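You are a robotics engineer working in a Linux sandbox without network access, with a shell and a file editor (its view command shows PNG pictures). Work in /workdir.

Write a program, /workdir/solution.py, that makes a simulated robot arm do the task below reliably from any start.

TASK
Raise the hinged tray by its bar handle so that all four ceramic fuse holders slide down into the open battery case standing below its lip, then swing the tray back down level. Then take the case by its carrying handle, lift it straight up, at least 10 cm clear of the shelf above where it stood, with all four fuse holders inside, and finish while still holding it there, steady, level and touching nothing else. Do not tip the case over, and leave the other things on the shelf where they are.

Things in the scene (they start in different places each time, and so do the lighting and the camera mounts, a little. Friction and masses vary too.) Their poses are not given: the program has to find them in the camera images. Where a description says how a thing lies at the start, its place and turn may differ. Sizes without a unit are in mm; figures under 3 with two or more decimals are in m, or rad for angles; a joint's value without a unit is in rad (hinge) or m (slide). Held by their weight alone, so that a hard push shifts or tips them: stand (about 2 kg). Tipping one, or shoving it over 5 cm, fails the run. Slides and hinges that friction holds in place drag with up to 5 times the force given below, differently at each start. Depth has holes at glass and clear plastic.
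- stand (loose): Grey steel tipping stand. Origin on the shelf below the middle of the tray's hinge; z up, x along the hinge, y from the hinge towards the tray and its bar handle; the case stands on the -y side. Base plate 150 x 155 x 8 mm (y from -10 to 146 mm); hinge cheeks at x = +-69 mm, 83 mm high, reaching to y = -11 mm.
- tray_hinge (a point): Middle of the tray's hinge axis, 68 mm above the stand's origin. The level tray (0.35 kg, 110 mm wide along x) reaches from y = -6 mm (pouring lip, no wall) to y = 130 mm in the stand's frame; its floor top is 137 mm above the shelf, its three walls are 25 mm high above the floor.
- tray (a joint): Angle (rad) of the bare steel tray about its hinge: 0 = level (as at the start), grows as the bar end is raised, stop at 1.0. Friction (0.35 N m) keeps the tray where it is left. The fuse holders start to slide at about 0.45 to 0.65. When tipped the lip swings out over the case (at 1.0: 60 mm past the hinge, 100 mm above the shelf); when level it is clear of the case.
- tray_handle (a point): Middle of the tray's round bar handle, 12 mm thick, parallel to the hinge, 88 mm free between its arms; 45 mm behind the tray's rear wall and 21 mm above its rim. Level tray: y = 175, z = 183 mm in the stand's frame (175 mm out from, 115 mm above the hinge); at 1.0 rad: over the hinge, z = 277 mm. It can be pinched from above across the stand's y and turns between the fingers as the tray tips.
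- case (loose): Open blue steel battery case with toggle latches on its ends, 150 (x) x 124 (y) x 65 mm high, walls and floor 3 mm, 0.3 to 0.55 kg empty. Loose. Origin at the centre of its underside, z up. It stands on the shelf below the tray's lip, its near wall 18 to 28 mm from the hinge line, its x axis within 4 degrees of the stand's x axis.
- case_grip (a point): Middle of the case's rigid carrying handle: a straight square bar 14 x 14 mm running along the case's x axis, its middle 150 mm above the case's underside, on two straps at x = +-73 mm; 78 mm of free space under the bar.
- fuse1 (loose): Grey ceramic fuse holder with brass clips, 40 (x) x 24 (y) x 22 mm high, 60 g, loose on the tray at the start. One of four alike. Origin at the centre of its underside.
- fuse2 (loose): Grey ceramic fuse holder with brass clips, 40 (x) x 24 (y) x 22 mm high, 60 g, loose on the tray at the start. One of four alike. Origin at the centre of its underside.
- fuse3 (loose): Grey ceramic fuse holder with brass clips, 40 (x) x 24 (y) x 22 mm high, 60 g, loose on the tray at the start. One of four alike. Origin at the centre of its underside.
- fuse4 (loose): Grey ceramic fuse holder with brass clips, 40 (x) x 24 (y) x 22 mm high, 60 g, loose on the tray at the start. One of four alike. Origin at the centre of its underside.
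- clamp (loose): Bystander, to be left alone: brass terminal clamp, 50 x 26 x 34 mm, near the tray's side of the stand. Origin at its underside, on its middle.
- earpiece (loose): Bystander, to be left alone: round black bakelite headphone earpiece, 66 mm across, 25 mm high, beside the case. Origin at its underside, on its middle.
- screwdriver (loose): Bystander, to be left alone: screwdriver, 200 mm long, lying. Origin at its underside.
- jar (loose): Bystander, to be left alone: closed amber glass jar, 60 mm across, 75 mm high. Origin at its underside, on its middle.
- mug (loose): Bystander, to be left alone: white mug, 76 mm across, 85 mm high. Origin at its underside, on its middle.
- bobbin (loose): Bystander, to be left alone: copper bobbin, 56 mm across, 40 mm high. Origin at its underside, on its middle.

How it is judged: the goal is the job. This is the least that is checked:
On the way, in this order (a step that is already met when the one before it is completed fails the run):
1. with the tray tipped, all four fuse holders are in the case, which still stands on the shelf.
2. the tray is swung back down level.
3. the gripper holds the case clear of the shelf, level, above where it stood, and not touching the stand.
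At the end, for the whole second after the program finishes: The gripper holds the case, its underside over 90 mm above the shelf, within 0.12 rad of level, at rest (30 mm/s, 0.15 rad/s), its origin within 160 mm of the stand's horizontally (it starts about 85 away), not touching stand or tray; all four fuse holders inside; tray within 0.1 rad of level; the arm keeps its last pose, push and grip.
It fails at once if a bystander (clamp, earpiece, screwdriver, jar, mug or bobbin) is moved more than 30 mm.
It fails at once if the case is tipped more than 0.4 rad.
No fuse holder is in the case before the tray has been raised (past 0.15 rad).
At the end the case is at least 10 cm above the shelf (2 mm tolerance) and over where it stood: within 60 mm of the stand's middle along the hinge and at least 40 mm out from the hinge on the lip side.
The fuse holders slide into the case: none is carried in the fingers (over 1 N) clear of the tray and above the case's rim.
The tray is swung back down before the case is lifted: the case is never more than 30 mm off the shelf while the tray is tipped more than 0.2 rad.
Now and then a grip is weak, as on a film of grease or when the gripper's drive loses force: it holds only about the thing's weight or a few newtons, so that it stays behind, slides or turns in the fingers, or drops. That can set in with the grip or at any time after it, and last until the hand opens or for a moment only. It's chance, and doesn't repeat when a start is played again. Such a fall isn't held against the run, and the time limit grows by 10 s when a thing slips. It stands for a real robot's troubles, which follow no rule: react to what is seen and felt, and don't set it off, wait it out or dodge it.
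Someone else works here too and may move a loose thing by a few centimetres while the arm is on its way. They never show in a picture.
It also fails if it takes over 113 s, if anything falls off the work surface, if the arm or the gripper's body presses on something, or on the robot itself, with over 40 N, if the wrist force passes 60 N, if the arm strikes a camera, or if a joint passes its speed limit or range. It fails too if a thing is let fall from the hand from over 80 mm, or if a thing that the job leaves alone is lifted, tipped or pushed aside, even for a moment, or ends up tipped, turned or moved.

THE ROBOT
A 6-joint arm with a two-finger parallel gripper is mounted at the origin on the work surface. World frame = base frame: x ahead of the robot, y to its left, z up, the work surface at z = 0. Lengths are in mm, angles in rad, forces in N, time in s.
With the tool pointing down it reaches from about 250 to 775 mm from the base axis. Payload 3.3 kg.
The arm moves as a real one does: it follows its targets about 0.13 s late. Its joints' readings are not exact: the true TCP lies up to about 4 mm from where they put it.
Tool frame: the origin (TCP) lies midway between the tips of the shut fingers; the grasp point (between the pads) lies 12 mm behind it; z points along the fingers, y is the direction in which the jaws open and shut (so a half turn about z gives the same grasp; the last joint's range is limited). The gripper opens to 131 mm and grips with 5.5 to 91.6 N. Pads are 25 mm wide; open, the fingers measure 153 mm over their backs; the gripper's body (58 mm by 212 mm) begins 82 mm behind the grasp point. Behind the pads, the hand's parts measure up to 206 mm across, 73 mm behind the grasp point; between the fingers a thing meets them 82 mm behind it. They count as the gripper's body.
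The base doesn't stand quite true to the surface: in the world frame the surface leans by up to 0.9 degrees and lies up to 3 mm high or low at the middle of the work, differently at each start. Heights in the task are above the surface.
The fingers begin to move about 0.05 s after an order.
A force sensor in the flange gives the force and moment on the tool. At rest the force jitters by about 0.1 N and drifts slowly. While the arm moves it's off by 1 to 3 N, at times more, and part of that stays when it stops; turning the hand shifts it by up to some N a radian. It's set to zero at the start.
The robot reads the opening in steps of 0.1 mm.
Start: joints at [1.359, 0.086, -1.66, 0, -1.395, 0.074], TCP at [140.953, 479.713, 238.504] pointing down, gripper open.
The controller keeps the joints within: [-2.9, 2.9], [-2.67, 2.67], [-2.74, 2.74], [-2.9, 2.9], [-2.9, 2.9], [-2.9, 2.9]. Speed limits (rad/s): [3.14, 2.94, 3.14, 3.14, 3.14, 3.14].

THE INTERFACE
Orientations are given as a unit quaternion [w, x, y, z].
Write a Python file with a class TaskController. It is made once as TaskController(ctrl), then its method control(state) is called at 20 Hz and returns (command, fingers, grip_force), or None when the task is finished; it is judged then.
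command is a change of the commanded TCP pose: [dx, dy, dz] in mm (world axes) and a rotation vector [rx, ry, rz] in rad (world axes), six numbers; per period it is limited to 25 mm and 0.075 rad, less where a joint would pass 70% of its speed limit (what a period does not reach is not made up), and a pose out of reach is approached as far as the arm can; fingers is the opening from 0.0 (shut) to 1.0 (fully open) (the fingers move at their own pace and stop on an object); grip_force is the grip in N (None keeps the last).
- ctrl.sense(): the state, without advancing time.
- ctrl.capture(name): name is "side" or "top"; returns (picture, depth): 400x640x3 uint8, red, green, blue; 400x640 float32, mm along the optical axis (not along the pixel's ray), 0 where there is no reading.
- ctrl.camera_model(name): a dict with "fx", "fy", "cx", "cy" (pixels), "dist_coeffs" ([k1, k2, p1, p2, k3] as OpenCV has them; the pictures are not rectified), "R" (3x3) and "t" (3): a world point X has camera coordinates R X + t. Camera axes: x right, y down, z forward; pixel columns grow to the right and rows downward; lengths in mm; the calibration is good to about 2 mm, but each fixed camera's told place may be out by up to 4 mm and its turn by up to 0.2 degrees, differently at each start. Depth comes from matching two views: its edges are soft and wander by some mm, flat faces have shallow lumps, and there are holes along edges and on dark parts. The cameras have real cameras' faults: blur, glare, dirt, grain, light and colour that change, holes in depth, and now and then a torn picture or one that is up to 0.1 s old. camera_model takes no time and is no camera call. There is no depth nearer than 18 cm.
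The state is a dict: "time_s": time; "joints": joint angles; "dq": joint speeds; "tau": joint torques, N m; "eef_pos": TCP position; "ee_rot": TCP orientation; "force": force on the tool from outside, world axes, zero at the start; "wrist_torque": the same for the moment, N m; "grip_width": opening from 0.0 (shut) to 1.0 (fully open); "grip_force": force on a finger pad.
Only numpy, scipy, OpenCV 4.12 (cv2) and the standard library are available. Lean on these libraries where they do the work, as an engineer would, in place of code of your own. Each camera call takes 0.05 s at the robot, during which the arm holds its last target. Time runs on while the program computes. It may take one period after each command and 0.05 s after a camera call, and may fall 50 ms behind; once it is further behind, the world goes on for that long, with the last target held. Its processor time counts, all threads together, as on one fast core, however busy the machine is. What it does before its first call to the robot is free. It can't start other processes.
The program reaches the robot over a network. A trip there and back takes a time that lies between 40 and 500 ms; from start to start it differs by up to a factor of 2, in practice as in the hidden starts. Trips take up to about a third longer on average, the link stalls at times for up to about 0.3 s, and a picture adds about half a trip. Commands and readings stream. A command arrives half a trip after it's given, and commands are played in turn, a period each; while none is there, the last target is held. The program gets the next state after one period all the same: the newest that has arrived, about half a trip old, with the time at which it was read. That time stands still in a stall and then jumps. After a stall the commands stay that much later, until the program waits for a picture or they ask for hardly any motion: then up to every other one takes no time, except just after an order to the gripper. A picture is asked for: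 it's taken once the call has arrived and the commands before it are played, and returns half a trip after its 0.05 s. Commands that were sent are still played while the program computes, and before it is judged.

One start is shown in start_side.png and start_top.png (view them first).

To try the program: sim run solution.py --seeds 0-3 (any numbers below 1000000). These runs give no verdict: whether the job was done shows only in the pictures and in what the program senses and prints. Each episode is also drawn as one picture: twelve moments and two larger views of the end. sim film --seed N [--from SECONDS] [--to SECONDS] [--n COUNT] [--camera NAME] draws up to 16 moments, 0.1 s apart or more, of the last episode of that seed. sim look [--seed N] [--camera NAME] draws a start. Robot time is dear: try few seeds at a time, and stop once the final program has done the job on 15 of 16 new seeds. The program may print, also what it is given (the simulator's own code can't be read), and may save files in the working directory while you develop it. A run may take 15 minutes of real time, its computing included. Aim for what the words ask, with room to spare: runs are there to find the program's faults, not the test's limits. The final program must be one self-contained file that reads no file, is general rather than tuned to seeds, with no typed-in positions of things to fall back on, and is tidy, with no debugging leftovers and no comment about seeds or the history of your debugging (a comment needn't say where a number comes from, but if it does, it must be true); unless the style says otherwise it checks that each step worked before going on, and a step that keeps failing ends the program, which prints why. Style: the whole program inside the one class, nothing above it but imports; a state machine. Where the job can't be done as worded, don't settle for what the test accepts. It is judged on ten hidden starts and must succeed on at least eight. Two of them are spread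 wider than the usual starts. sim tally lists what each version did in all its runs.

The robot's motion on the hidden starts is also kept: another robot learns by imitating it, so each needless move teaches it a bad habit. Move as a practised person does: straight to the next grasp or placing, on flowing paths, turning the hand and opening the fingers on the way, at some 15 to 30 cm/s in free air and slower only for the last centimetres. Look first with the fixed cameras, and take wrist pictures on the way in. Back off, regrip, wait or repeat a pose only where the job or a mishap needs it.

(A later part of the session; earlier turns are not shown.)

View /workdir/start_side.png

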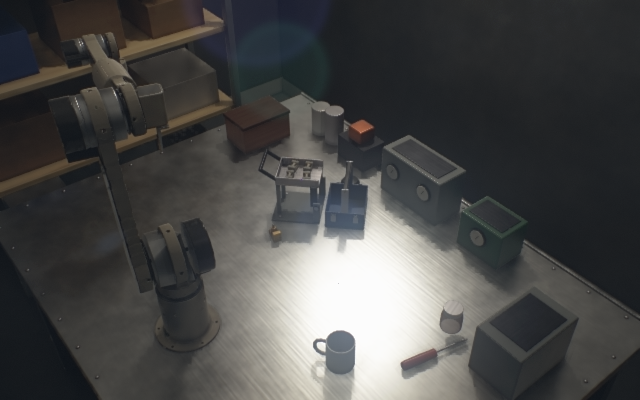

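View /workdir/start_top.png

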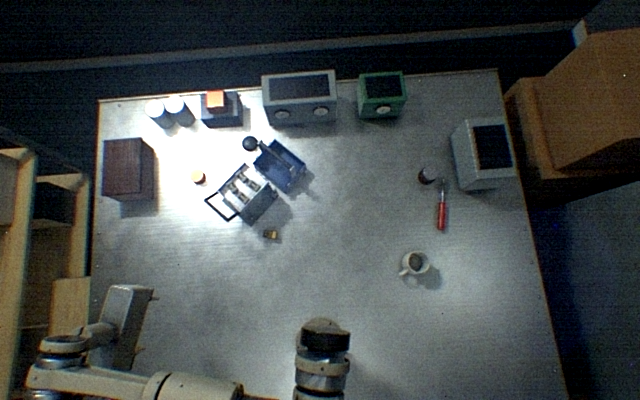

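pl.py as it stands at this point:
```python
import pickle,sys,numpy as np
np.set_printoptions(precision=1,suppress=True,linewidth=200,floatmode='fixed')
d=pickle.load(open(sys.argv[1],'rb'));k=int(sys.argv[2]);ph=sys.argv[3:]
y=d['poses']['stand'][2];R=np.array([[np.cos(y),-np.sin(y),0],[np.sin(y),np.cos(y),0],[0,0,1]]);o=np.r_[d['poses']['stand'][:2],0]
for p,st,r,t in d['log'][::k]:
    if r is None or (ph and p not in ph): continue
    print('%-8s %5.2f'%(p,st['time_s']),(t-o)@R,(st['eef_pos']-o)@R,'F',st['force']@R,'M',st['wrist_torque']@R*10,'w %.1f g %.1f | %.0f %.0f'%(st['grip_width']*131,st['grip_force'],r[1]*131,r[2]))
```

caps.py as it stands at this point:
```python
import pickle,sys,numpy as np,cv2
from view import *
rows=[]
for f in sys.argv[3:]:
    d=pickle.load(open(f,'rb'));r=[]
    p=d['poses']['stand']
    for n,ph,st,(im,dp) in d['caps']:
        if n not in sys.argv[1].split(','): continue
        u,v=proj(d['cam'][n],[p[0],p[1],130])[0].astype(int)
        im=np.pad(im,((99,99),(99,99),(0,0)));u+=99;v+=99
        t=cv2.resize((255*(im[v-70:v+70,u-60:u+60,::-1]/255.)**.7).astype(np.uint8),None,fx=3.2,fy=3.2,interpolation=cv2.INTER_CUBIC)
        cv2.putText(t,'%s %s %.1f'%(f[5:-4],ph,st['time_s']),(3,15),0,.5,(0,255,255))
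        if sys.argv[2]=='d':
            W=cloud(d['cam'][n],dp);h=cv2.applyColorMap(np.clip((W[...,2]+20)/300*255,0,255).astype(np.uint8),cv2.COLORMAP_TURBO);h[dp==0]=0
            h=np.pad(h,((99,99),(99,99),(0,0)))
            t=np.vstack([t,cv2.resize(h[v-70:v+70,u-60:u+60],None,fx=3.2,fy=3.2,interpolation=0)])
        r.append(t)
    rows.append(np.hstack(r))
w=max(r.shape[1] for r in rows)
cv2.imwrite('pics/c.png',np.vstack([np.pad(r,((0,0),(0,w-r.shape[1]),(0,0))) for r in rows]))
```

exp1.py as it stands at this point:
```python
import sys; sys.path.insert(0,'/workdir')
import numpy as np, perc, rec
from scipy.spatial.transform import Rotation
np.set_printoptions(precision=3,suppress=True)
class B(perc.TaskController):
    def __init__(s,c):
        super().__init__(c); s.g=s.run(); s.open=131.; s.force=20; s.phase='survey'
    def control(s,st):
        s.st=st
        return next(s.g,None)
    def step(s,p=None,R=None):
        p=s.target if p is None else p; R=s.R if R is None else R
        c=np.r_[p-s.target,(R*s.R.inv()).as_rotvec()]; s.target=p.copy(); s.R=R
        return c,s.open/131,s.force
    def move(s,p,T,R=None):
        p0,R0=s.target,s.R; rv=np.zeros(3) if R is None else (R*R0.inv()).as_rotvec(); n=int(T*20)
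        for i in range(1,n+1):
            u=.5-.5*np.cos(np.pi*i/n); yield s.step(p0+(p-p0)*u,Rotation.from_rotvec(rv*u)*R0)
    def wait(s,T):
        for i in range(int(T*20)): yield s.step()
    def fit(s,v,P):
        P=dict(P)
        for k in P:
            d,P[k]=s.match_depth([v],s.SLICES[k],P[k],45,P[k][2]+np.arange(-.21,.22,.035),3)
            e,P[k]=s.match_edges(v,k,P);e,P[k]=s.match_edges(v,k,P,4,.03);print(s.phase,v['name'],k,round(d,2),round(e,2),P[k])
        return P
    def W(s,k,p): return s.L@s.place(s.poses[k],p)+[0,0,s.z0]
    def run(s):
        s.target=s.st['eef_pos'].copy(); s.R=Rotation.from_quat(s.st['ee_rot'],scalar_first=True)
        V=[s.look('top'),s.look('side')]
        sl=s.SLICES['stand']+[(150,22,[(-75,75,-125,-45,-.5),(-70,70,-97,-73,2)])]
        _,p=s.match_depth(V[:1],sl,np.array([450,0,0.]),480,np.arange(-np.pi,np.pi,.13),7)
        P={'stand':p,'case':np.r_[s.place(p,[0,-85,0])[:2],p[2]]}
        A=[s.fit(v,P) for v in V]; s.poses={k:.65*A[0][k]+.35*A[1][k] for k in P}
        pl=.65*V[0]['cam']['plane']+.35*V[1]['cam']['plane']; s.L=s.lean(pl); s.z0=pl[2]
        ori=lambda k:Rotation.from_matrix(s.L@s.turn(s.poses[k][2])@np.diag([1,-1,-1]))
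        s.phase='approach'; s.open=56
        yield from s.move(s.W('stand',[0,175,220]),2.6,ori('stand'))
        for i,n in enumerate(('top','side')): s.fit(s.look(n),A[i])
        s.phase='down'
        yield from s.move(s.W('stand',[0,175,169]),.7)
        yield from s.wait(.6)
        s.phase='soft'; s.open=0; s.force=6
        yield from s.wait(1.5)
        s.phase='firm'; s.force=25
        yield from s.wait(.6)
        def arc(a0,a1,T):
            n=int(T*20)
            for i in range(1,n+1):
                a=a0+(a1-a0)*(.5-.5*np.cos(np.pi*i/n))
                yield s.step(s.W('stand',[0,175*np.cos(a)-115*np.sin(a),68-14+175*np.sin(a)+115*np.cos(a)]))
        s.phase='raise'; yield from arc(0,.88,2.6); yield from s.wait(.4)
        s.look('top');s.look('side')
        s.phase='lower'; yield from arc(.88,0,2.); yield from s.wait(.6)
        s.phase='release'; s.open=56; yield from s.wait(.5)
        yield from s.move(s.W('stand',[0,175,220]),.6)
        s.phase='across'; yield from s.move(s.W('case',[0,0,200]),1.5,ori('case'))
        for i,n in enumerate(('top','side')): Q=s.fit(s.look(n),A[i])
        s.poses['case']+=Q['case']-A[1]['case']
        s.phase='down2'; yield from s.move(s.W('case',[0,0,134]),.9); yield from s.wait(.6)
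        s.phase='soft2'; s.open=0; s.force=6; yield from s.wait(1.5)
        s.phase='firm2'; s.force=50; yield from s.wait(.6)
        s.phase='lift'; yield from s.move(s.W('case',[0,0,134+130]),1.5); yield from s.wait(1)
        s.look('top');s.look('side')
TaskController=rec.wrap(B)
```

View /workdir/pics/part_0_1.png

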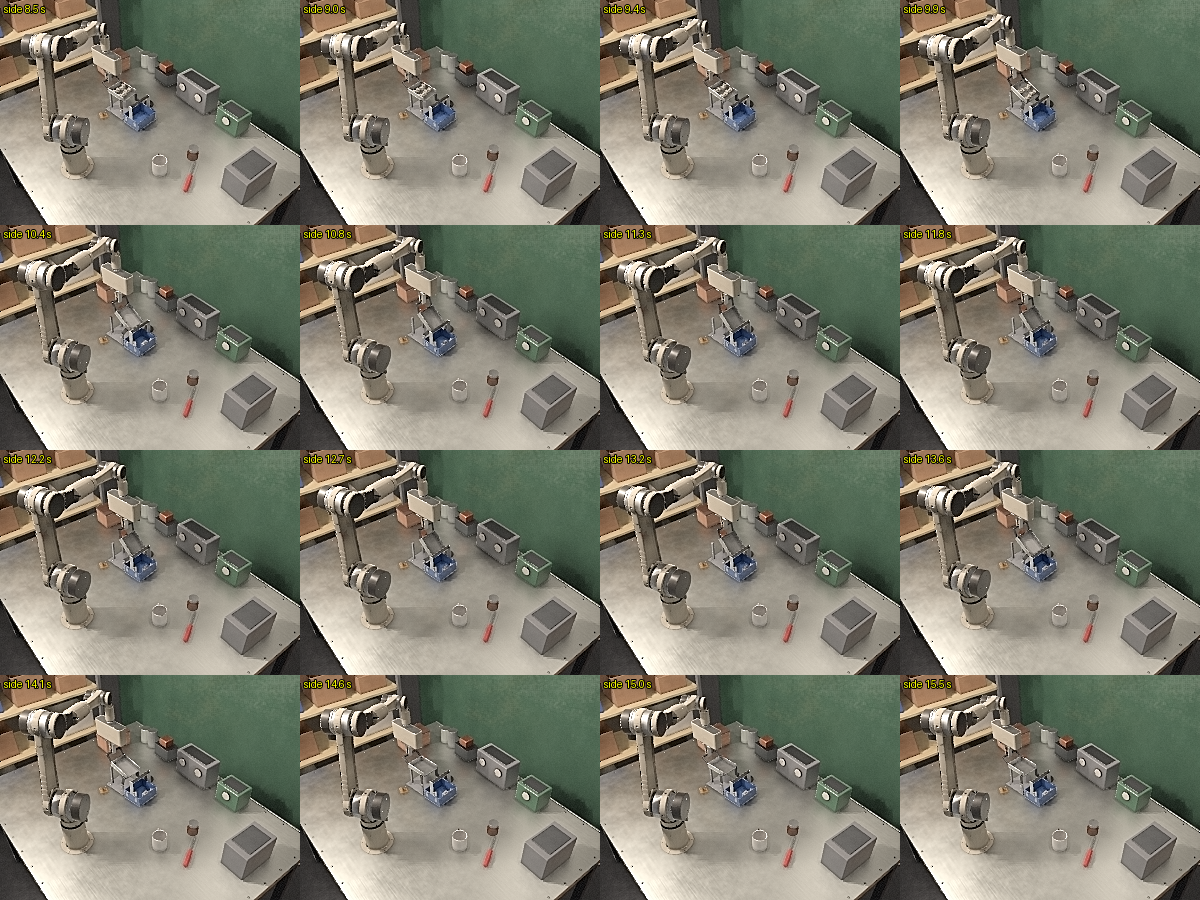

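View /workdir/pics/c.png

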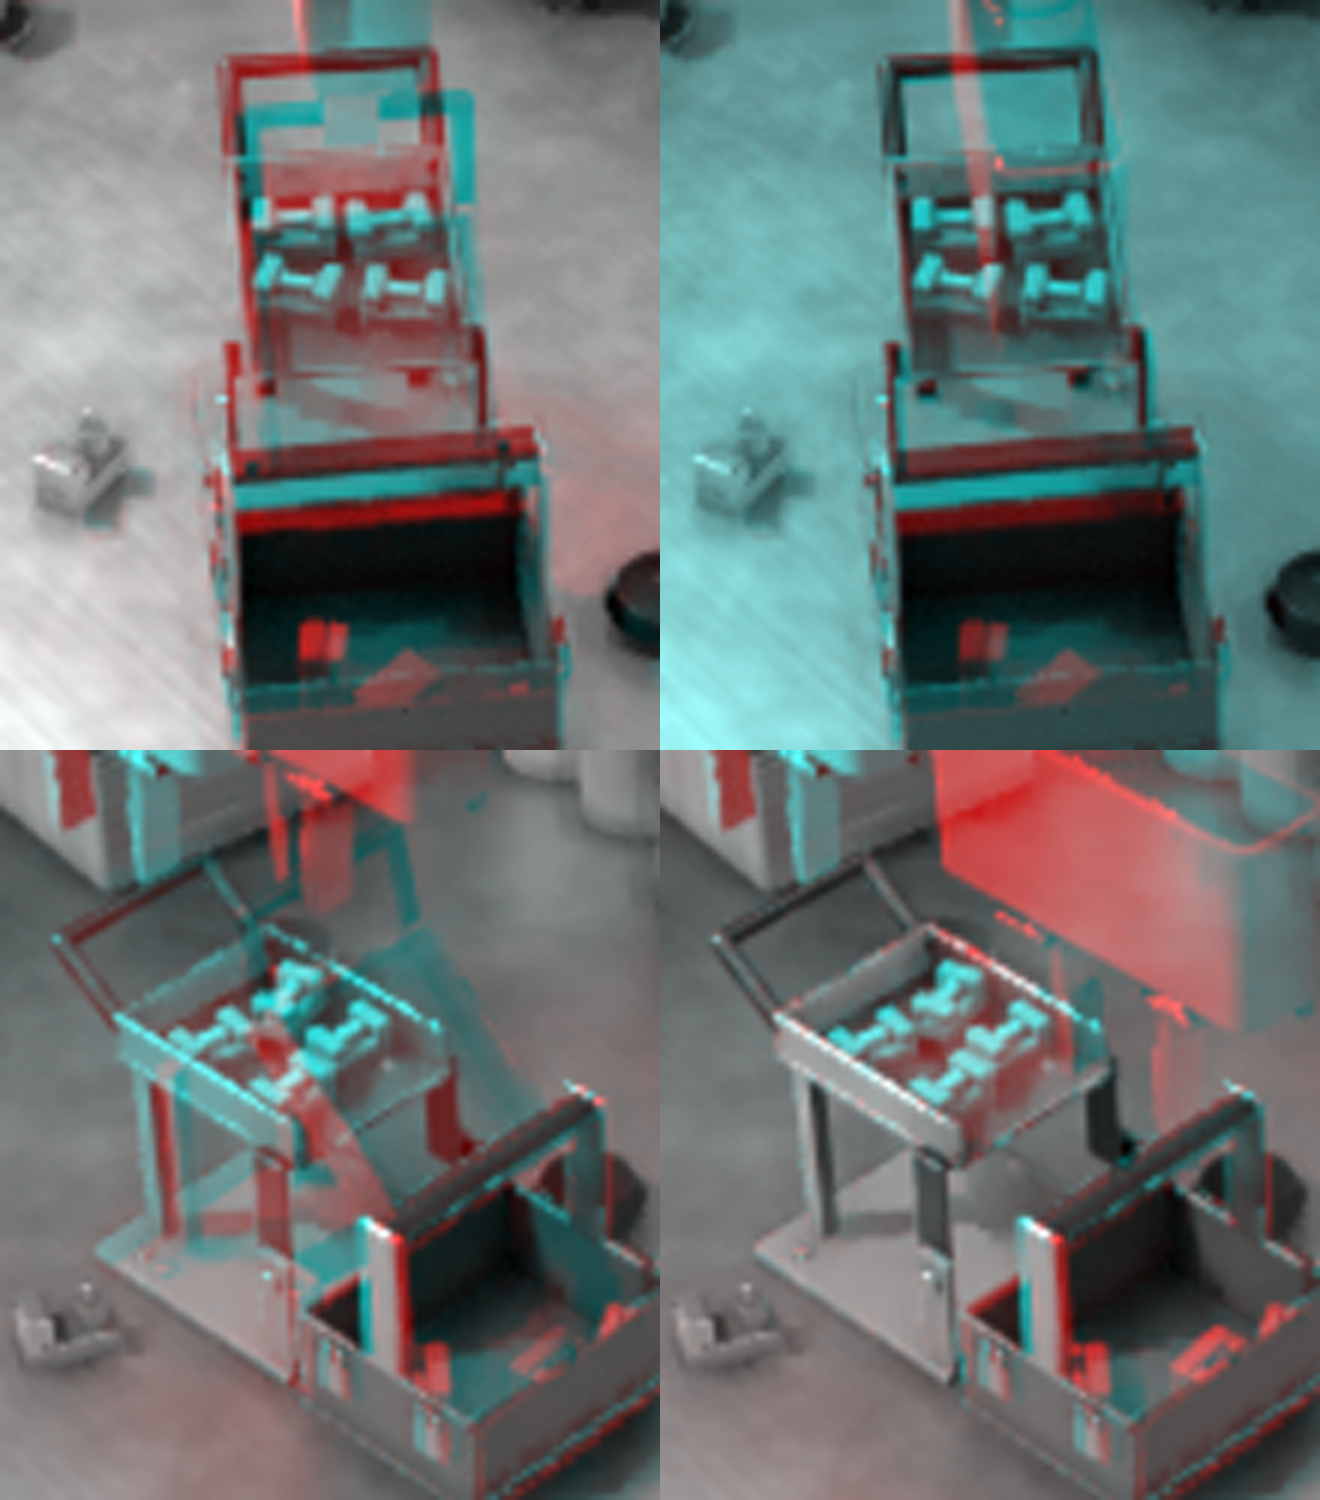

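```bash
cd /workdir; python3 - <<'E'
s=open('exp1.py').read()
a=s.index("        s.phase='approach'");b=s.index("        s.phase='across'")
s=s[:a]+'''        lam=.45
        def hand(a,dep):
            bar=s.W('stand',[0,175*np.cos(a)-115*np.sin(a),68+175*np.sin(a)+115*np.cos(a)])
            R=ori('stand')*Rotation.from_rotvec([a-lam,0,0]); return bar+R.apply([0,0,dep]),R
        s.phase='approach'; s.open=56
        p,R=hand(0,-35); yield from s.move(p,2.4,R)
        s.fit(s.look('side'),A[1])
        s.phase='down'
        yield from s.move(hand(0,16)[0],.7)
        s.phase='firm'; s.open=0; s.force=85
        yield from s.wait(1)
        def arc(a0,a1,T):
            n=int(T*20)
            for i in range(1,n+1):
                yield s.step(*hand(a0+(a1-a0)*(.5-.5*np.cos(np.pi*i/n)),16))
        s.phase='raise'; yield from arc(0,.86,2.4); yield from s.wait(.2)
        s.look('side')
        s.phase='lower'; yield from arc(.86,0,1.9); yield from s.wait(.3)
        s.phase='release'; s.open=56; yield from s.wait(.2); s.fit(s.look('top'),A[0])
        yield from s.move(hand(0,-35)[0],.6)
'''+s[b:]
s=s.replace("for i,n in enumerate(('top','side')): Q=s.fit(s.look(n),A[i])","Q=s.fit(s.look('side'),A[1])")
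s=s.replace(""",.9); yield from s.wait(.6)
        s.phase='soft2'; s.open=0; s.force=6; yield from s.wait(1.5)
        s.phase='firm2'; s.force=50; yield from s.wait(.6)""",""",.9)
        s.phase='firm2'; s.open=0; s.force=60; yield from s.wait(1)""").replace("s.look('top');s.look('side')","s.look('side')")
open('exp2.py','w').write(s)
E
sim run exp2.py --seeds 0-2; for f in 40504 12331 65759; do python3 pl.py logs/$f.pkl 4 firm raise lower release; echo; done; python3 caps.py side,top n logs/{40504,12331,65759}.pkl
```

View /workdir/pics/c.png

```text
seed 0: ran (20.04 s, 0.36 s of it while the program computed)
  peaks (forces smoothed over 0.04 s; joint_speed as a share of its limit): {'wrist_N': 18.53, 'joint_speed': 0.26}
  printed:
    survey top stand 0.87 0.48 [447.685 -51.041  -0.592]
    survey top case 0.61 0.56 [ 403.583 -119.287   -0.582]
    survey side stand 0.67 0.43 [441.549 -54.071  -0.588]
    survey side case 0.63 0.51 [ 399.133 -122.409   -0.577]
    approach side stand 0.73 0.42 [441.424 -53.981  -0.589]
    approach side case 0.51 0.51 [ 400.57  -122.949   -0.606]
    release top stand 0.78 0.43 [453.38  -50.098  -0.58 ]
    release top case 0.62 0.55 [ 401.125 -122.791   -0.576]
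    across side stand 0.3 0.39 [432.143 -50.49   -0.726]
    across side case 0.54 0.49 [ 399.501 -126.873   -0.625]
    log /workdir/logs/40504.pkl
seed 1: ran (21.27 s, 0.32 s of it while the program computed)
  peaks (forces smoothed over 0.04 s; joint_speed as a share of its limit): {'wrist_N': 15.67, 'joint_speed': 0.26}
  printed:
    survey top stand 0.9 0.58 [463.798 170.336   0.142]
    survey top case 0.66 0.57 [475.175  84.183   0.142]
    survey side stand 0.58 0.51 [462.464 158.346   0.153]
    survey side case 0.62 0.53 [469.825  74.187   0.158]
    approach side stand 0.61 0.5 [462.601 158.269   0.147]
    approach side case 0.64 0.55 [469.692  73.873   0.155]
    release top stand 0.81 0.5 [468.19  170.664   0.164]
    release top case 0.68 0.58 [476.107  79.098   0.125]
    across side stand 0.62 0.46 [457.441 157.355   0.104]
    across side case 0.59 0.56 [470.364  68.802   0.154]
    log /workdir/logs/12331.pkl
seed 2: ran (21.46 s, 0.44 s of it while the program computed)
  peaks (forces smoothed over 0.04 s; joint_speed as a share of its limit): {'wrist_N': 18.65, 'joint_speed': 0.25}
  printed:
    survey top stand 0.8 0.51 [593.665 -41.639   0.111]
    survey top case 0.72 0.47 [ 610.233 -123.909    0.07 ]
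    survey side stand 0.67 0.53 [600.002 -45.322   0.123]
    survey side case 0.55 0.49 [ 612.276 -125.466    0.078]
    approach side stand 0.7 0.5 [599.268 -45.123   0.121]
    approach side case 0.6 0.47 [ 611.694 -125.73     0.079]
    release top stand 0.76 0.55 [597.825 -39.511   0.127]
    release top case 0.71 0.5 [ 608.618 -129.77     0.057]
    across side stand 0.64 0.55 [599.856 -42.598   0.109]
    across side case 0.54 0.47 [ 611.85  -131.068    0.076]
    log /workdir/logs/65759.pkl
seed 0 drawn, picture: /workdir/pics/film_9_0.png
seed 1 drawn, picture: /workdir/pics/film_9_1.png
seed 2 drawn, picture: /workdir/pics/film_9_2.png
3 run
firm      4.48 [  1.2 167.0 173.1] [  0.9 172.9 185.8] F [11.1 -6.9 -0.8] M [ 3.1 -3.9  0.5] w 56.0 g 0.0 | 0 85
firm      4.67 [  1.2 167.0 173.1] [  0.8 167.5 175.1] F [11.6 -7.7 -1.0] M [ 3.3 -4.1  0.5] w 55.1 g 0.0 | 0 85
firm      4.88 [  1.2 167.0 173.1] [  1.3 167.6 173.8] F [10.5 -0.3 -1.3] M [23.7 -2.0 -1.5] w 13.6 g 6.0 | 0 85
firm      5.08 [  1.2 167.0 173.1] [  1.4 167.6 173.5] F [10.1 -3.8  0.1] M [ 9.3 -3.2 -3.5] w 10.7 g 84.9 | 0 85
firm      5.28 [  1.2 167.0 173.1] [  1.4 167.6 173.5] F [10.2 -3.7 -0.1] M [ 9.4 -3.1 -3.3] w 10.7 g 84.9 | 0 85
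raise     5.48 [  1.2 166.2 174.5] [  1.3 167.6 173.5] F [10.1 -3.7  0.0] M [ 9.4 -3.2 -3.7] w 10.7 g 84.9 | 0 85
raise     5.67 [  1.2 162.3 180.5] [  1.3 167.5 173.5] F [10.4 -3.5 -2.0] M [11.3 -3.2 -3.2] w 10.7 g 84.9 | 0 85
raise     5.88 [  1.3 155.2 190.4] [  1.1 165.8 174.4] F [10.8 -4.1 -6.2] M [14.1 -3.7 -2.4] w 10.7 g 84.9 | 0 85
raise     6.08 [  1.4 144.7 203.1] [  1.0 162.2 180.0] F [10.1 -5.3 -7.9] M [10.5 -4.1 -2.1] w 10.7 g 84.9 | 0 85
raise     6.28 [  1.5 130.7 217.0] [  1.0 154.8 190.4] F [ 9.1 -7.1 -8.5] M [ 8.3 -3.3 -2.3] w 10.7 g 84.8 | 0 85
raise     6.47 [  1.5 113.9 230.5] [  1.0 144.8 202.5] F [ 9.2 -6.0 -8.0] M [ 6.5 -3.3 -2.7] w 10.7 g 84.8 | 0 85
raise     6.68 [  1.6  95.4 242.3] [  0.9 130.4 216.9] F [11.5 -4.9 -7.7] M [ 4.0 -3.2 -3.1] w 10.7 g 84.9 | 0 85
raise     6.88 [  1.7  76.8 251.5] [  0.8 114.3 230.0] F [10.8 -5.4 -6.9] M [ 0.8 -3.6 -2.9] w 10.7 g 84.9 | 0 85
raise     7.08 [  1.7  59.7 257.9] [  0.4  95.1 242.2] F [10.6 -4.8 -8.6] M [-1.3 -1.7 -2.3] w 10.7 g 85.0 | 0 85
raise     7.28 [  1.8  45.7 261.9] [  0.4  76.4 251.6] F [11.5 -4.5 -9.2] M [-3.2 -3.2 -2.3] w 10.7 g 85.0 | 0 85
raise     7.48 [  1.8  36.2 263.9] [  0.4  59.2 258.0] F [11.4 -3.6 -9.4] M [-5.9 -4.2 -2.2] w 10.7 g 85.0 | 0 85
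raise     7.68 [  1.8  32.0 264.7] [  0.3  44.9 261.7] F [ 10.5  -5.2 -10.4] M [-11.0  -3.0  -2.2] w 10.7 g 85.0 | 0 85
raise     7.88 [  1.8  31.8 264.7] [  1.4  35.2 263.5] F [ 10.4  -5.2 -11.4] M [-16.8  -0.8  -1.7] w 10.7 g 85.0 | 0 85
lower     8.47 [  1.8  34.4 264.3] [  1.4  31.8 264.5] F [ 11.7  -6.8 -17.6] M [-26.6  -3.8  -3.0] w 10.7 g 85.0 | 0 85
lower     8.68 [  1.8  45.3 262.0] [  1.3  31.9 264.5] F [ 11.5  -6.6 -18.3] M [-26.5  -3.7  -3.1] w 10.7 g 85.0 | 0 85
lower     8.88 [  1.7  63.3 256.7] [  0.3  33.2 264.4] F [ 11.3  -8.3 -16.3] M [-23.6  -3.8  -3.0] w 10.7 g 85.0 | 0 85
lower     9.08 [  1.7  85.8 247.4] [  0.8  44.4 265.6] F [ 11.0 -12.4  -1.5] M [-12.8  -3.1  -2.4] w 10.7 g 85.0 | 0 85
lower     9.28 [  1.6 109.4 233.7] [  1.9  63.4 260.7] F [ 10.0 -10.4  -2.6] M [-8.2  1.2  0.3] w 10.7 g 85.0 | 0 85
lower     9.45 [  1.5 130.9 216.8] [  2.1  82.4 253.7] F [10.2 -9.5  1.0] M [-4.6  0.3 -0.7] w 10.7 g 85.0 | 0 85
lower     9.68 [  1.3 147.9 199.4] [  2.1 111.2 239.5] F [ 8.0 -4.2  9.2] M [ 5.7  6.8 -1.8] w 10.7 g 85.0 | 0 85
lower     9.88 [  1.2 159.5 184.6] [  2.0 129.8 226.8] F [ 7.1 -3.4 10.6] M [ 8.1  5.1 -2.1] w 10.7 g 85.0 | 0 85
lower    10.08 [  1.2 165.7 175.3] [  2.3 149.9 208.5] F [ 9.4  0.9 11.4] M [11.2  1.2 -2.7] w 10.7 g 85.0 | 0 85
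lower    10.28 [  1.2 167.0 173.1] [  2.3 162.2 192.1] F [10.8 -0.8  9.3] M [ 9.4 -1.8 -1.2] w 10.7 g 85.0 | 0 85
lower    10.48 [  1.2 167.0 173.1] [  2.2 169.1 181.1] F [11.8 -0.2  8.6] M [ 8.5 -2.3 -0.5] w 10.7 g 85.0 | 0 85
release  10.68 [  1.2 167.0 173.1] [  2.1 171.2 177.3] F [11.9 -0.8  8.2] M [ 8.1 -3.1  0.2] w 10.7 g 85.0 | 56 85
release  11.35 [  1.2 170.2 179.9] [  1.8 168.0 174.4] F [11.3 -7.4 -0.3] M [ 3.1 -4.0  0.6] w 56.0 g 0.0 | 56 85
release  11.55 [  1.3 180.8 202.1] [  1.3 167.5 173.9] F [11.7 -6.7 -0.2] M [ 3.1 -4.1  0.7] w 56.0 g 0.0 | 56 85
release  11.74 [  1.5 188.5 218.4] [ -0.3 168.2 179.0] F [12.6 -8.9 -1.5] M [ 3.0 -4.0  0.4] w 56.0 g 0.0 | 56 85

firm      4.97 [  2.3 167.4 167.1] [  2.5 179.8 191.5] F [-6.3  2.5  2.2] M [ 5.7 -0.2 -0.0] w 56.0 g 0.0 | 0 85
firm      5.16 [  2.3 167.4 167.1] [  2.0 171.3 175.4] F [-6.1  2.0  1.7] M [ 5.4 -0.3  0.1] w 56.0 g 0.0 | 0 85
firm      5.37 [  2.3 167.4 167.1] [  2.1 167.6 167.9] F [-5.9  2.8  1.8] M [ 5.4 -0.3  0.1] w 44.9 g 0.0 | 0 85
firm      5.58 [  2.3 167.4 167.1] [  3.4 166.6 168.9] F [-8.0 -3.6 12.0] M [-14.0   3.1  -3.0] w 10.7 g 85.0 | 0 85
firm      5.77 [  2.3 167.4 167.1] [  3.5 166.6 169.0] F [-7.3 -1.0  6.2] M [-4.8  1.3 -2.2] w 10.7 g 85.0 | 0 85
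raise     5.97 [  2.3 166.6 168.4] [  3.5 166.6 169.0] F [-5.9 -0.7  8.2] M [-5.9 -1.1 -0.9] w 10.7 g 85.0 | 0 85
raise     6.17 [  2.4 162.8 174.4] [  3.5 166.5 169.0] F [-5.9 -0.7  8.3] M [-5.7 -1.2 -0.8] w 10.7 g 85.0 | 0 85
raise     6.38 [  2.5 155.7 184.3] [  3.5 166.6 169.0] F [-5.9 -0.2 10.3] M [-7.4 -1.2 -0.8] w 10.7 g 85.0 | 0 85
raise     6.57 [  2.7 145.1 197.1] [  2.7 166.7 169.0] F [-5.0  5.2 -4.8] M [12.2 -2.8  0.8] w 10.7 g 85.0 | 0 85
raise     6.78 [  2.8 131.2 211.0] [  2.0 161.5 177.0] F [-6.3  5.5 -4.9] M [12.8 -1.1  1.5] w 10.7 g 85.0 | 0 85
raise     6.97 [  3.0 114.5 224.6] [  2.4 153.2 188.3] F [-6.8  5.9 -3.5] M [12.8 -0.8  1.3] w 10.7 g 85.0 | 0 85
raise     7.17 [  3.2  96.0 236.4] [  2.7 141.3 202.4] F [-6.3  6.2 -4.2] M [11.8 -1.5  1.2] w 10.7 g 85.0 | 0 85
raise     7.37 [  3.3  77.4 245.6] [  2.9 127.1 216.0] F [-6.0  5.1 -2.7] M [10.4 -2.6  1.3] w 10.7 g 85.0 | 0 85
raise     7.57 [  3.4  60.3 252.1] [  3.2 109.7 229.6] F [-5.2  4.4 -3.5] M [ 8.3 -3.9  1.3] w 10.7 g 85.0 | 0 85
raise     7.77 [  3.5  46.3 256.1] [  3.0  90.9 240.8] F [-5.1  2.6 -3.5] M [ 4.6 -2.2  0.3] w 10.7 g 85.0 | 0 85
raise     7.97 [  3.5  36.8 258.1] [  3.2  71.9 249.3] F [-7.7  3.5 -4.2] M [1.4 4.8 0.6] w 10.7 g 85.0 | 0 85
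raise     8.18 [  3.5  32.6 258.9] [  4.6  55.7 254.8] F [-7.8  2.6 -4.1] M [-0.7  4.8  0.7] w 10.7 g 85.0 | 0 85
raise     8.37 [  3.5  32.4 258.9] [  4.6  43.6 258.3] F [-9.3  3.1 -1.6] M [0.6 7.0 1.7] w 10.7 g 85.0 | 0 85
lower     9.15 [  3.5  35.0 258.5] [  3.9  32.2 260.6] F [-3.3 -3.3  7.4] M [-4.4 -2.7 -2.8] w 10.7 g 85.0 | 0 85
lower     9.36 [  3.5  45.9 256.2] [  3.9  32.2 260.6] F [-3.6 -3.5  7.2] M [-4.5 -2.6 -3.0] w 10.7 g 85.0 | 0 85
lower     9.55 [  3.4  63.9 250.9] [  3.9  32.2 260.6] F [-3.2 -4.4  7.6] M [-6.1 -3.2 -2.1] w 10.7 g 85.0 | 0 85
lower     9.74 [  3.3  86.4 241.5] [  3.4  36.0 259.7] F [-0.3 -4.0 13.6] M [ 0.8 -9.4 -4.1] w 10.7 g 85.0 | 0 85
lower     9.96 [  3.1 110.0 227.7] [  3.2  49.5 256.3] F [-0.3 -3.5  6.9] M [ -3.6 -11.6  -4.0] w 10.7 g 85.0 | 0 85
lower    10.16 [  2.8 131.4 210.8] [  2.8  69.0 249.4] F [-0.5 -2.5  7.5] M [ -2.7 -12.2  -2.8] w 10.7 g 85.0 | 0 85
lower    10.36 [  2.6 148.4 193.3] [  2.7  92.5 237.8] F [-5.6 -1.2  7.6] M [-2.1  1.3 -0.2] w 10.7 g 85.0 | 0 85
lower    10.56 [  2.4 159.9 178.5] [  2.5 115.2 222.4] F [-5.8 -1.8  3.8] M [-2.7 -1.5 -1.0] w 10.7 g 85.0 | 0 85
lower    10.76 [  2.3 166.1 169.3] [  2.4 134.9 204.6] F [-5.7  0.5  2.8] M [-2.8 -2.9 -1.0] w 10.7 g 85.0 | 0 85
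lower    10.95 [  2.3 167.4 167.1] [  2.2 149.2 188.1] F [-4.1  0.4  4.6] M [-2.6 -4.0 -0.7] w 10.7 g 85.0 | 0 85
lower    11.16 [  2.3 167.4 167.1] [  1.9 159.1 174.1] F [-5.0 -1.2  1.8] M [-2.8 -3.7 -0.4] w 10.7 g 85.0 | 0 85
release  11.35 [  2.3 167.4 167.1] [  1.9 164.1 168.8] F [-7.2 -2.5  9.3] M [-11.6   2.0  -2.9] w 10.7 g 85.0 | 56 85
release  12.19 [  2.3 170.6 173.8] [  2.0 167.4 167.6] F [-5.9  2.6  1.9] M [ 5.5 -0.3 -0.1] w 56.0 g 0.0 | 56 85
release  12.39 [  2.6 181.3 196.0] [  2.1 167.6 167.5] F [-5.6  2.3  1.6] M [ 5.5 -0.3  0.1] w 56.0 g 0.0 | 56 85
release  12.58 [  2.9 189.1 212.3] [  2.7 168.5 168.1] F [-5.8  2.6  1.1] M [5.4 0.1 0.0] w 56.0 g 0.0 | 56 85

firm      5.11 [ -1.4 166.3 172.7] [ -1.2 179.2 200.9] F [-1.9 -1.5 -0.2] M [ 5.6  0.0 -0.2] w 56.0 g 0.0 | 0 85
firm      5.32 [ -1.4 166.3 172.7] [ -1.7 169.8 180.7] F [-1.7 -0.3 -0.5] M [ 5.3 -0.1 -0.3] w 56.0 g 0.0 | 0 85
firm      5.52 [ -1.4 166.3 172.7] [ -1.5 166.5 173.4] F [-2.5 -0.5  1.1] M [ 5.4 -0.1 -0.3] w 44.9 g 0.0 | 0 85
firm      5.71 [ -1.4 166.3 172.7] [ -0.9 166.5 173.4] F [-2.8  0.8  1.4] M [7.9 2.2 0.6] w 10.7 g 85.0 | 0 85
firm      5.92 [ -1.4 166.3 172.7] [ -0.9 166.4 173.4] F [-2.8  1.4  4.7] M [5.6 1.6 0.5] w 10.7 g 85.0 | 0 85
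raise     6.11 [ -1.4 165.4 174.0] [ -0.9 166.5 173.4] F [-2.2  1.9  6.0] M [5.6 0.4 1.2] w 10.7 g 85.0 | 0 85
raise     6.32 [ -1.4 161.6 180.0] [ -0.9 166.4 173.4] F [-2.9  1.9  7.4] M [4.4 1.8 0.5] w 10.7 g 85.0 | 0 85
raise     6.51 [ -1.5 154.5 189.9] [ -0.9 166.4 173.4] F [-3.0  2.5  7.8] M [4.8 2.0 0.5] w 10.7 g 85.0 | 0 85
raise     6.72 [ -1.6 143.8 202.5] [ -0.8 165.0 173.4] F [-0.4  3.6 -2.2] M [11.8 -1.6  0.7] w 10.7 g 85.0 | 0 85
raise     6.92 [ -1.7 129.8 216.4] [ -2.2 159.6 180.0] F [-0.2 -0.4 -5.9] M [ 9.1 -4.0  3.4] w 10.7 g 85.0 | 0 85
raise     7.12 [ -1.8 113.0 229.8] [ -3.3 150.8 191.2] F [ 1.6  2.2 -4.9] M [ 9.9 -4.7  4.4] w 10.7 g 85.0 | 0 85
raise     7.31 [ -1.9  94.4 241.5] [ -4.4 139.6 202.9] F [-1.0  1.1 -5.1] M [ 6.4 -2.9  2.8] w 10.7 g 85.0 | 0 85
raise     7.52 [ -2.0  75.7 250.7] [ -3.0 124.7 217.3] F [-1.6  2.0 -4.2] M [ 3.2  1.5 -0.9] w 10.7 g 85.0 | 0 85
raise     7.72 [ -2.0  58.6 257.0] [ -2.9 107.7 230.5] F [-2.0  2.2 -6.1] M [ 6.0 -0.3 -0.0] w 10.7 g 85.0 | 0 85
raise     7.92 [ -2.1  44.6 260.9] [ -3.4  88.0 242.9] F [ -2.3  -2.5 -14.0] M [-5.9 -0.7  0.0] w 10.7 g 85.0 | 0 85
raise     8.12 [ -2.1  35.1 262.9] [ -3.7  69.7 252.1] F [ -2.1  -0.1 -11.8] M [-6.8  1.6 -0.1] w 10.7 g 85.0 | 0 85
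raise     8.32 [ -2.1  30.9 263.6] [ -3.4  53.4 257.7] F [ -2.2   0.4 -12.8] M [-9.2  0.8 -0.2] w 10.7 g 85.0 | 0 85
raise     8.52 [ -2.1  30.7 263.7] [ -3.4  40.4 260.8] F [ -2.4  -1.2 -15.4] M [-16.6   0.7  -0.2] w 10.7 g 85.0 | 0 85
lower     9.30 [ -2.1  33.3 263.2] [ -2.0  31.2 264.1] F [ -2.1  -1.2 -19.8] M [-24.5   0.3  -0.0] w 10.7 g 85.0 | 0 85
lower     9.51 [ -2.1  44.2 261.0] [ -2.0  31.0 264.2] F [ -2.1  -1.2 -19.5] M [-24.1   0.3  -0.3] w 10.7 g 85.0 | 0 85
lower     9.71 [ -2.0  62.2 255.8] [ -2.0  30.9 264.2] F [ -2.2  -1.2 -19.6] M [-24.3   0.3  -0.0] w 10.7 g 85.0 | 0 85
lower     9.91 [ -1.9  84.8 246.6] [ -1.0  33.8 263.3] F [-2.0 -6.7 -4.2] M [-14.1  -0.1  -0.2] w 10.7 g 85.0 | 0 85
lower    10.11 [ -1.8 108.5 233.0] [ -1.1  49.2 262.3] F [-1.8 -4.4 -0.9] M [-2.1  0.1 -0.6] w 10.7 g 85.0 | 0 85
lower    10.31 [ -1.7 130.0 216.2] [ -1.0  69.5 256.9] F [-1.7 -3.2  3.1] M [ 2.9  1.0 -0.0] w 10.7 g 85.0 | 0 85
lower    10.50 [ -1.6 147.1 198.8] [ -0.9  92.3 247.8] F [-3.0  0.3  8.6] M [9.0 1.9 0.1] w 10.7 g 85.0 | 0 85
lower    10.71 [ -1.4 158.7 184.1] [ -0.7 116.4 234.3] F [ 0.6 -1.4  0.4] M [ 4.1 -2.2  0.2] w 10.7 g 85.0 | 0 85
lower    10.91 [ -1.4 164.9 174.9] [ -0.6 137.3 218.4] F [-2.2  1.0  5.9] M [11.8  1.1  0.1] w 10.7 g 85.0 | 0 85
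lower    11.11 [ -1.4 166.3 172.7] [  0.1 154.2 201.4] F [-6.0  3.7  6.7] M [13.0  5.7 -2.5] w 10.7 g 85.0 | 0 85
lower    11.30 [ -1.4 166.3 172.7] [  1.3 164.5 187.6] F [-4.3  3.1  5.8] M [11.9  5.2 -3.4] w 10.7 g 85.0 | 0 85
release  11.51 [ -1.4 166.3 172.7] [  1.1 168.6 178.2] F [-2.0  3.9  5.8] M [11.8  1.0 -0.1] w 10.7 g 85.0 | 56 85
release  12.34 [ -1.4 169.5 179.4] [ -1.3 166.6 173.0] F [-1.6 -0.4  0.7] M [ 5.6 -0.3 -0.1] w 56.0 g 0.0 | 56 85
release  12.55 [ -1.6 180.0 201.7] [ -1.4 166.5 173.0] F [-2.0 -0.7  0.7] M [ 5.4 -0.1 -0.1] w 56.0 g 0.0 | 56 85
release  12.74 [ -1.7 187.6 218.0] [ -1.8 166.3 173.1] F [-1.4 -0.1  1.0] M [ 5.5 -0.3 -0.0] w 56.0 g 0.0 | 56 85
```

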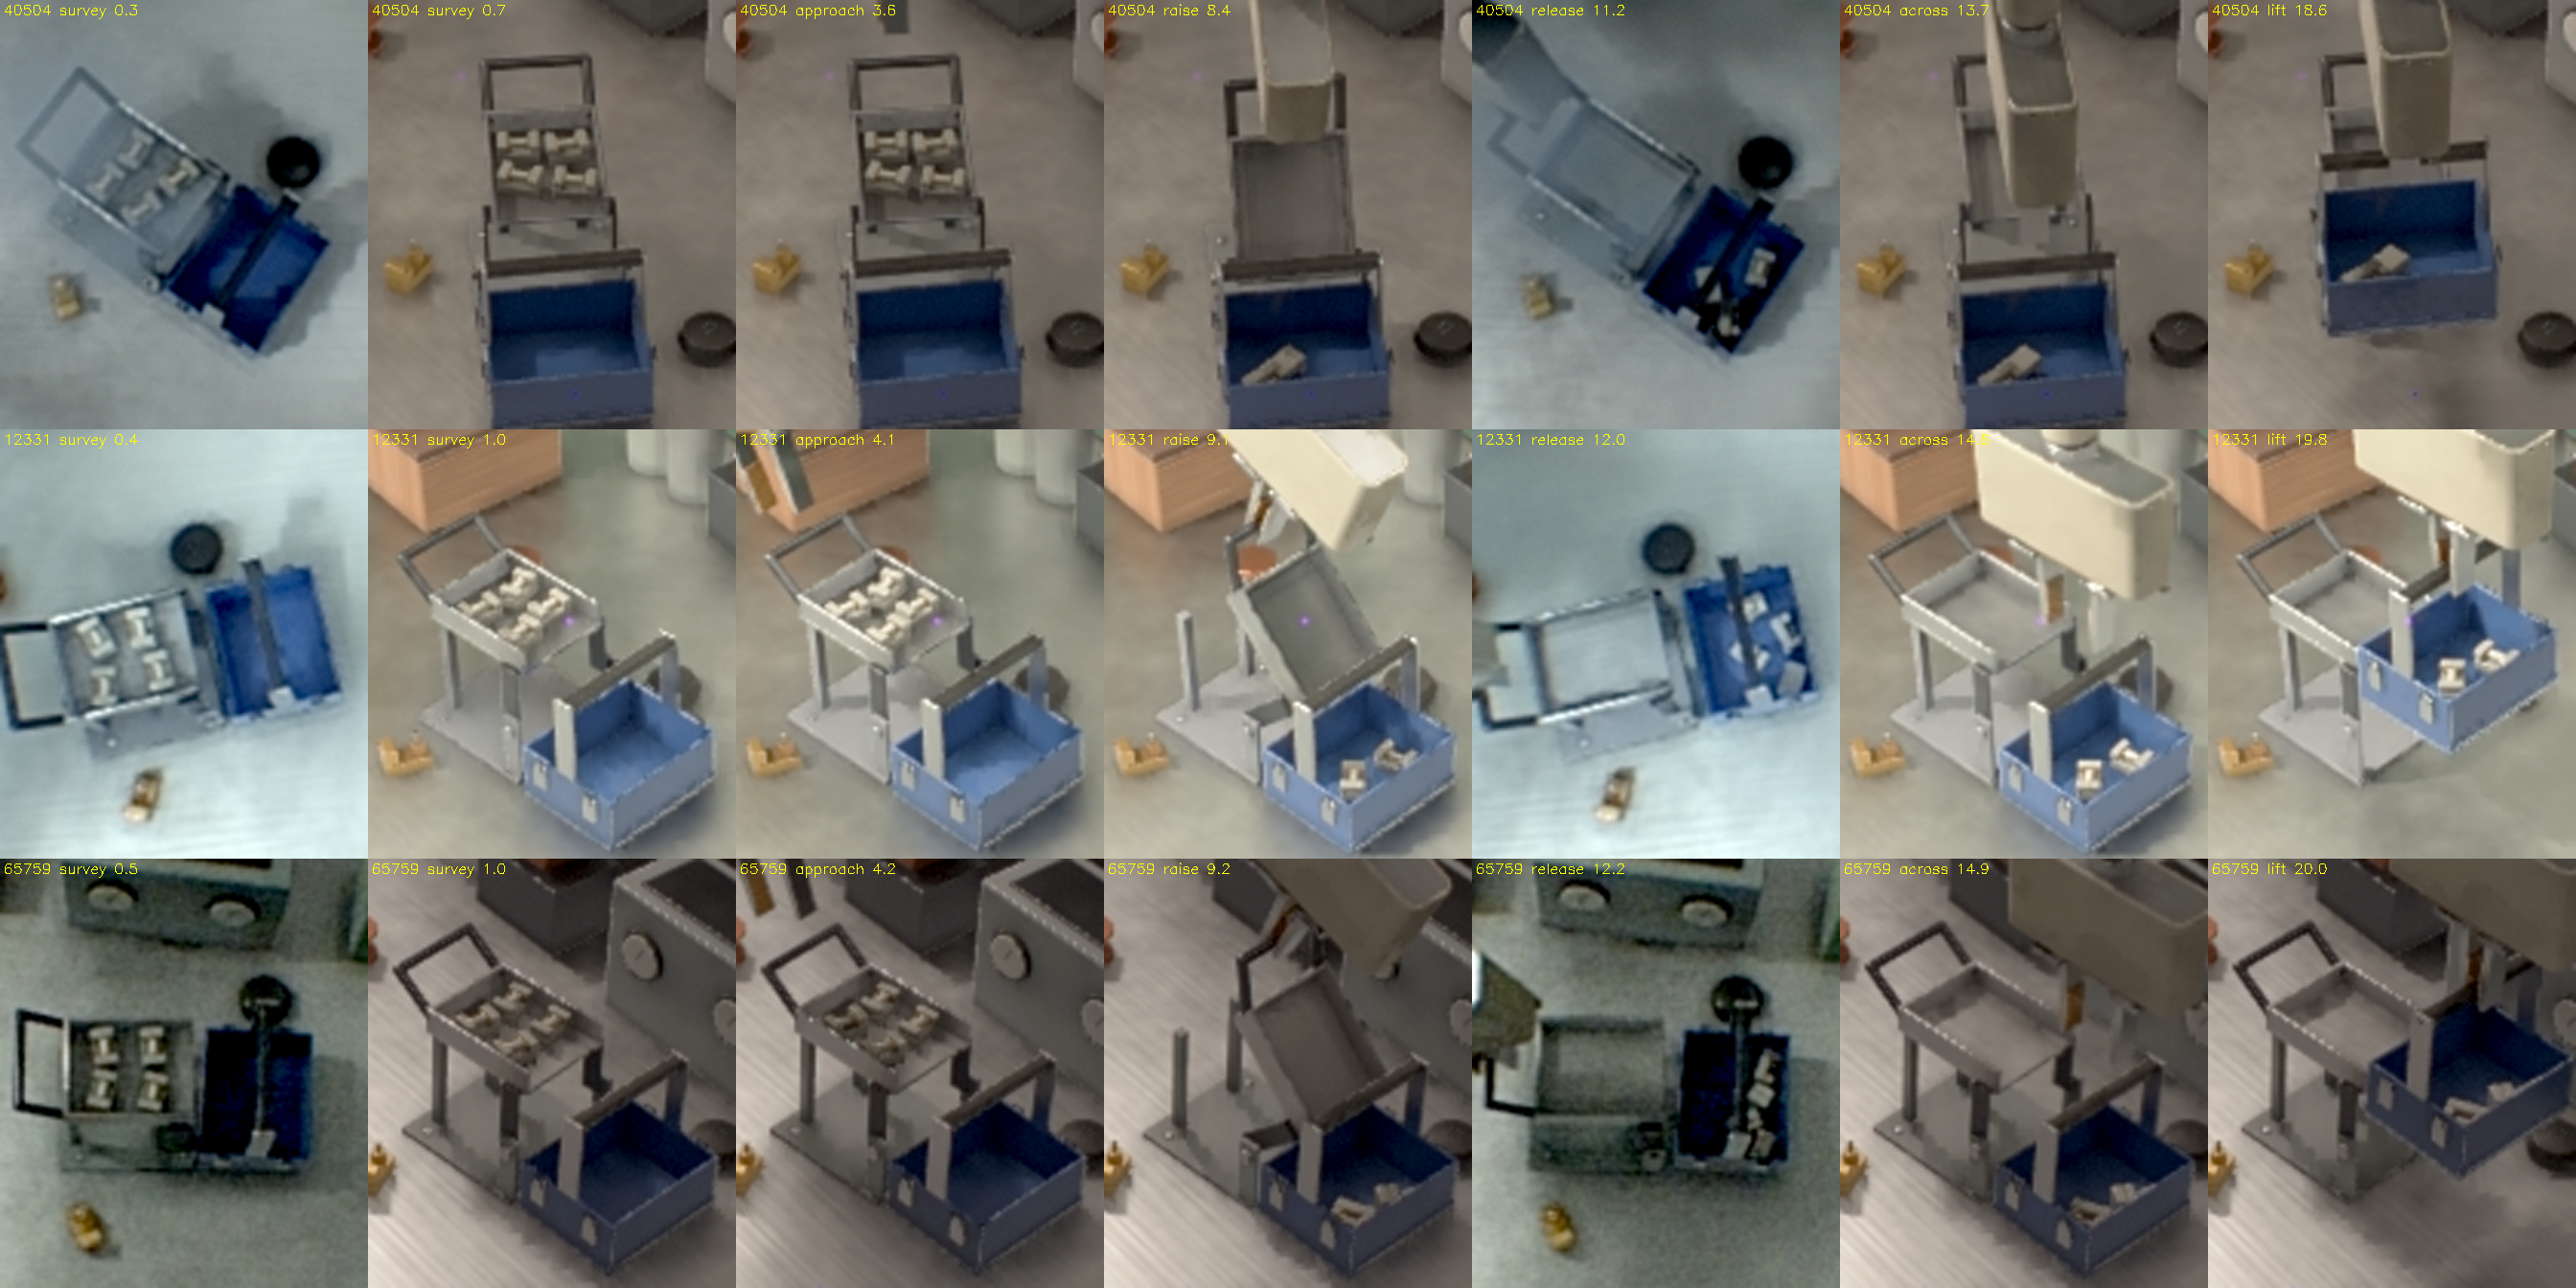

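```bash
cd /workdir; cat > kin.py <<'E'
import pickle,glob,numpy as np
from scipy.spatial.transform import Rotation as R
from scipy.optimize import least_squares
S=[l[1] for f in glob.glob('logs/*.pkl') for l in pickle.load(open(f,'rb'))['log'][::4]]
Q=np.array([s['joints'] for s in S]);P=np.array([s['eef_pos'] for s in S]);O=R.from_quat([s['ee_rot'] for s in S],scalar_first=True)
print(Q.min(0),Q.max(0))
import itertools
best=[]
for sg in itertools.product((1,-1),repeat=5):
    ax=np.array([[0,0,1],[0,sg[0],0],[0,sg[1],0],[0,0,sg[2]],[0,sg[3],0],[0,0,sg[4]]])
    Rs=[R.identity(len(Q))]
    for i in range(6): Rs.append(Rs[-1]*R.from_rotvec(Q[:,i:i+1]*ax[i]))
    d=Rs[-1].inv()*O; e=(d*d[0].inv()).magnitude().max(); best.append((e,sg,Rs))
e,sg,Rs=min(best,key=lambda b:b[0]);print(e,sg)
cols=[(0,2),(1,0),(1,1),(2,2),(3,0),(3,2),(4,1),(5,0),(5,2)]
A=np.stack([Rs[i].as_matrix()[:,:,j].ravel() for i,j in cols],1)
x=np.linalg.lstsq(A,P.ravel(),rcond=None)[0];print(dict(zip(cols,x.round(1))),abs(A@x-P.ravel()).max())
E
python3 kin.py
```

```text
[-0.27663345 -0.13423728 -2.00430399 -0.41526033 -1.75863171 -0.32048456] [ 1.35902734  0.56231129 -1.19568635  0.41770735 -1.17287565  0.99434945]
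7.586127352904347e-16 (1, -1, 1, -1, 1)
{(0, 2): np.float64(279.0), (1, 0): np.float64(0.0), (1, 1): np.float64(13.5), (2, 2): np.float64(391.8), (3, 0): np.float64(-0.0), (3, 2): np.float64(472.2), (4, 1): np.float64(-50.4), (5, 0): np.float64(-0.0), (5, 2): np.float64(348.3)} 7.958078640513122e-13
```

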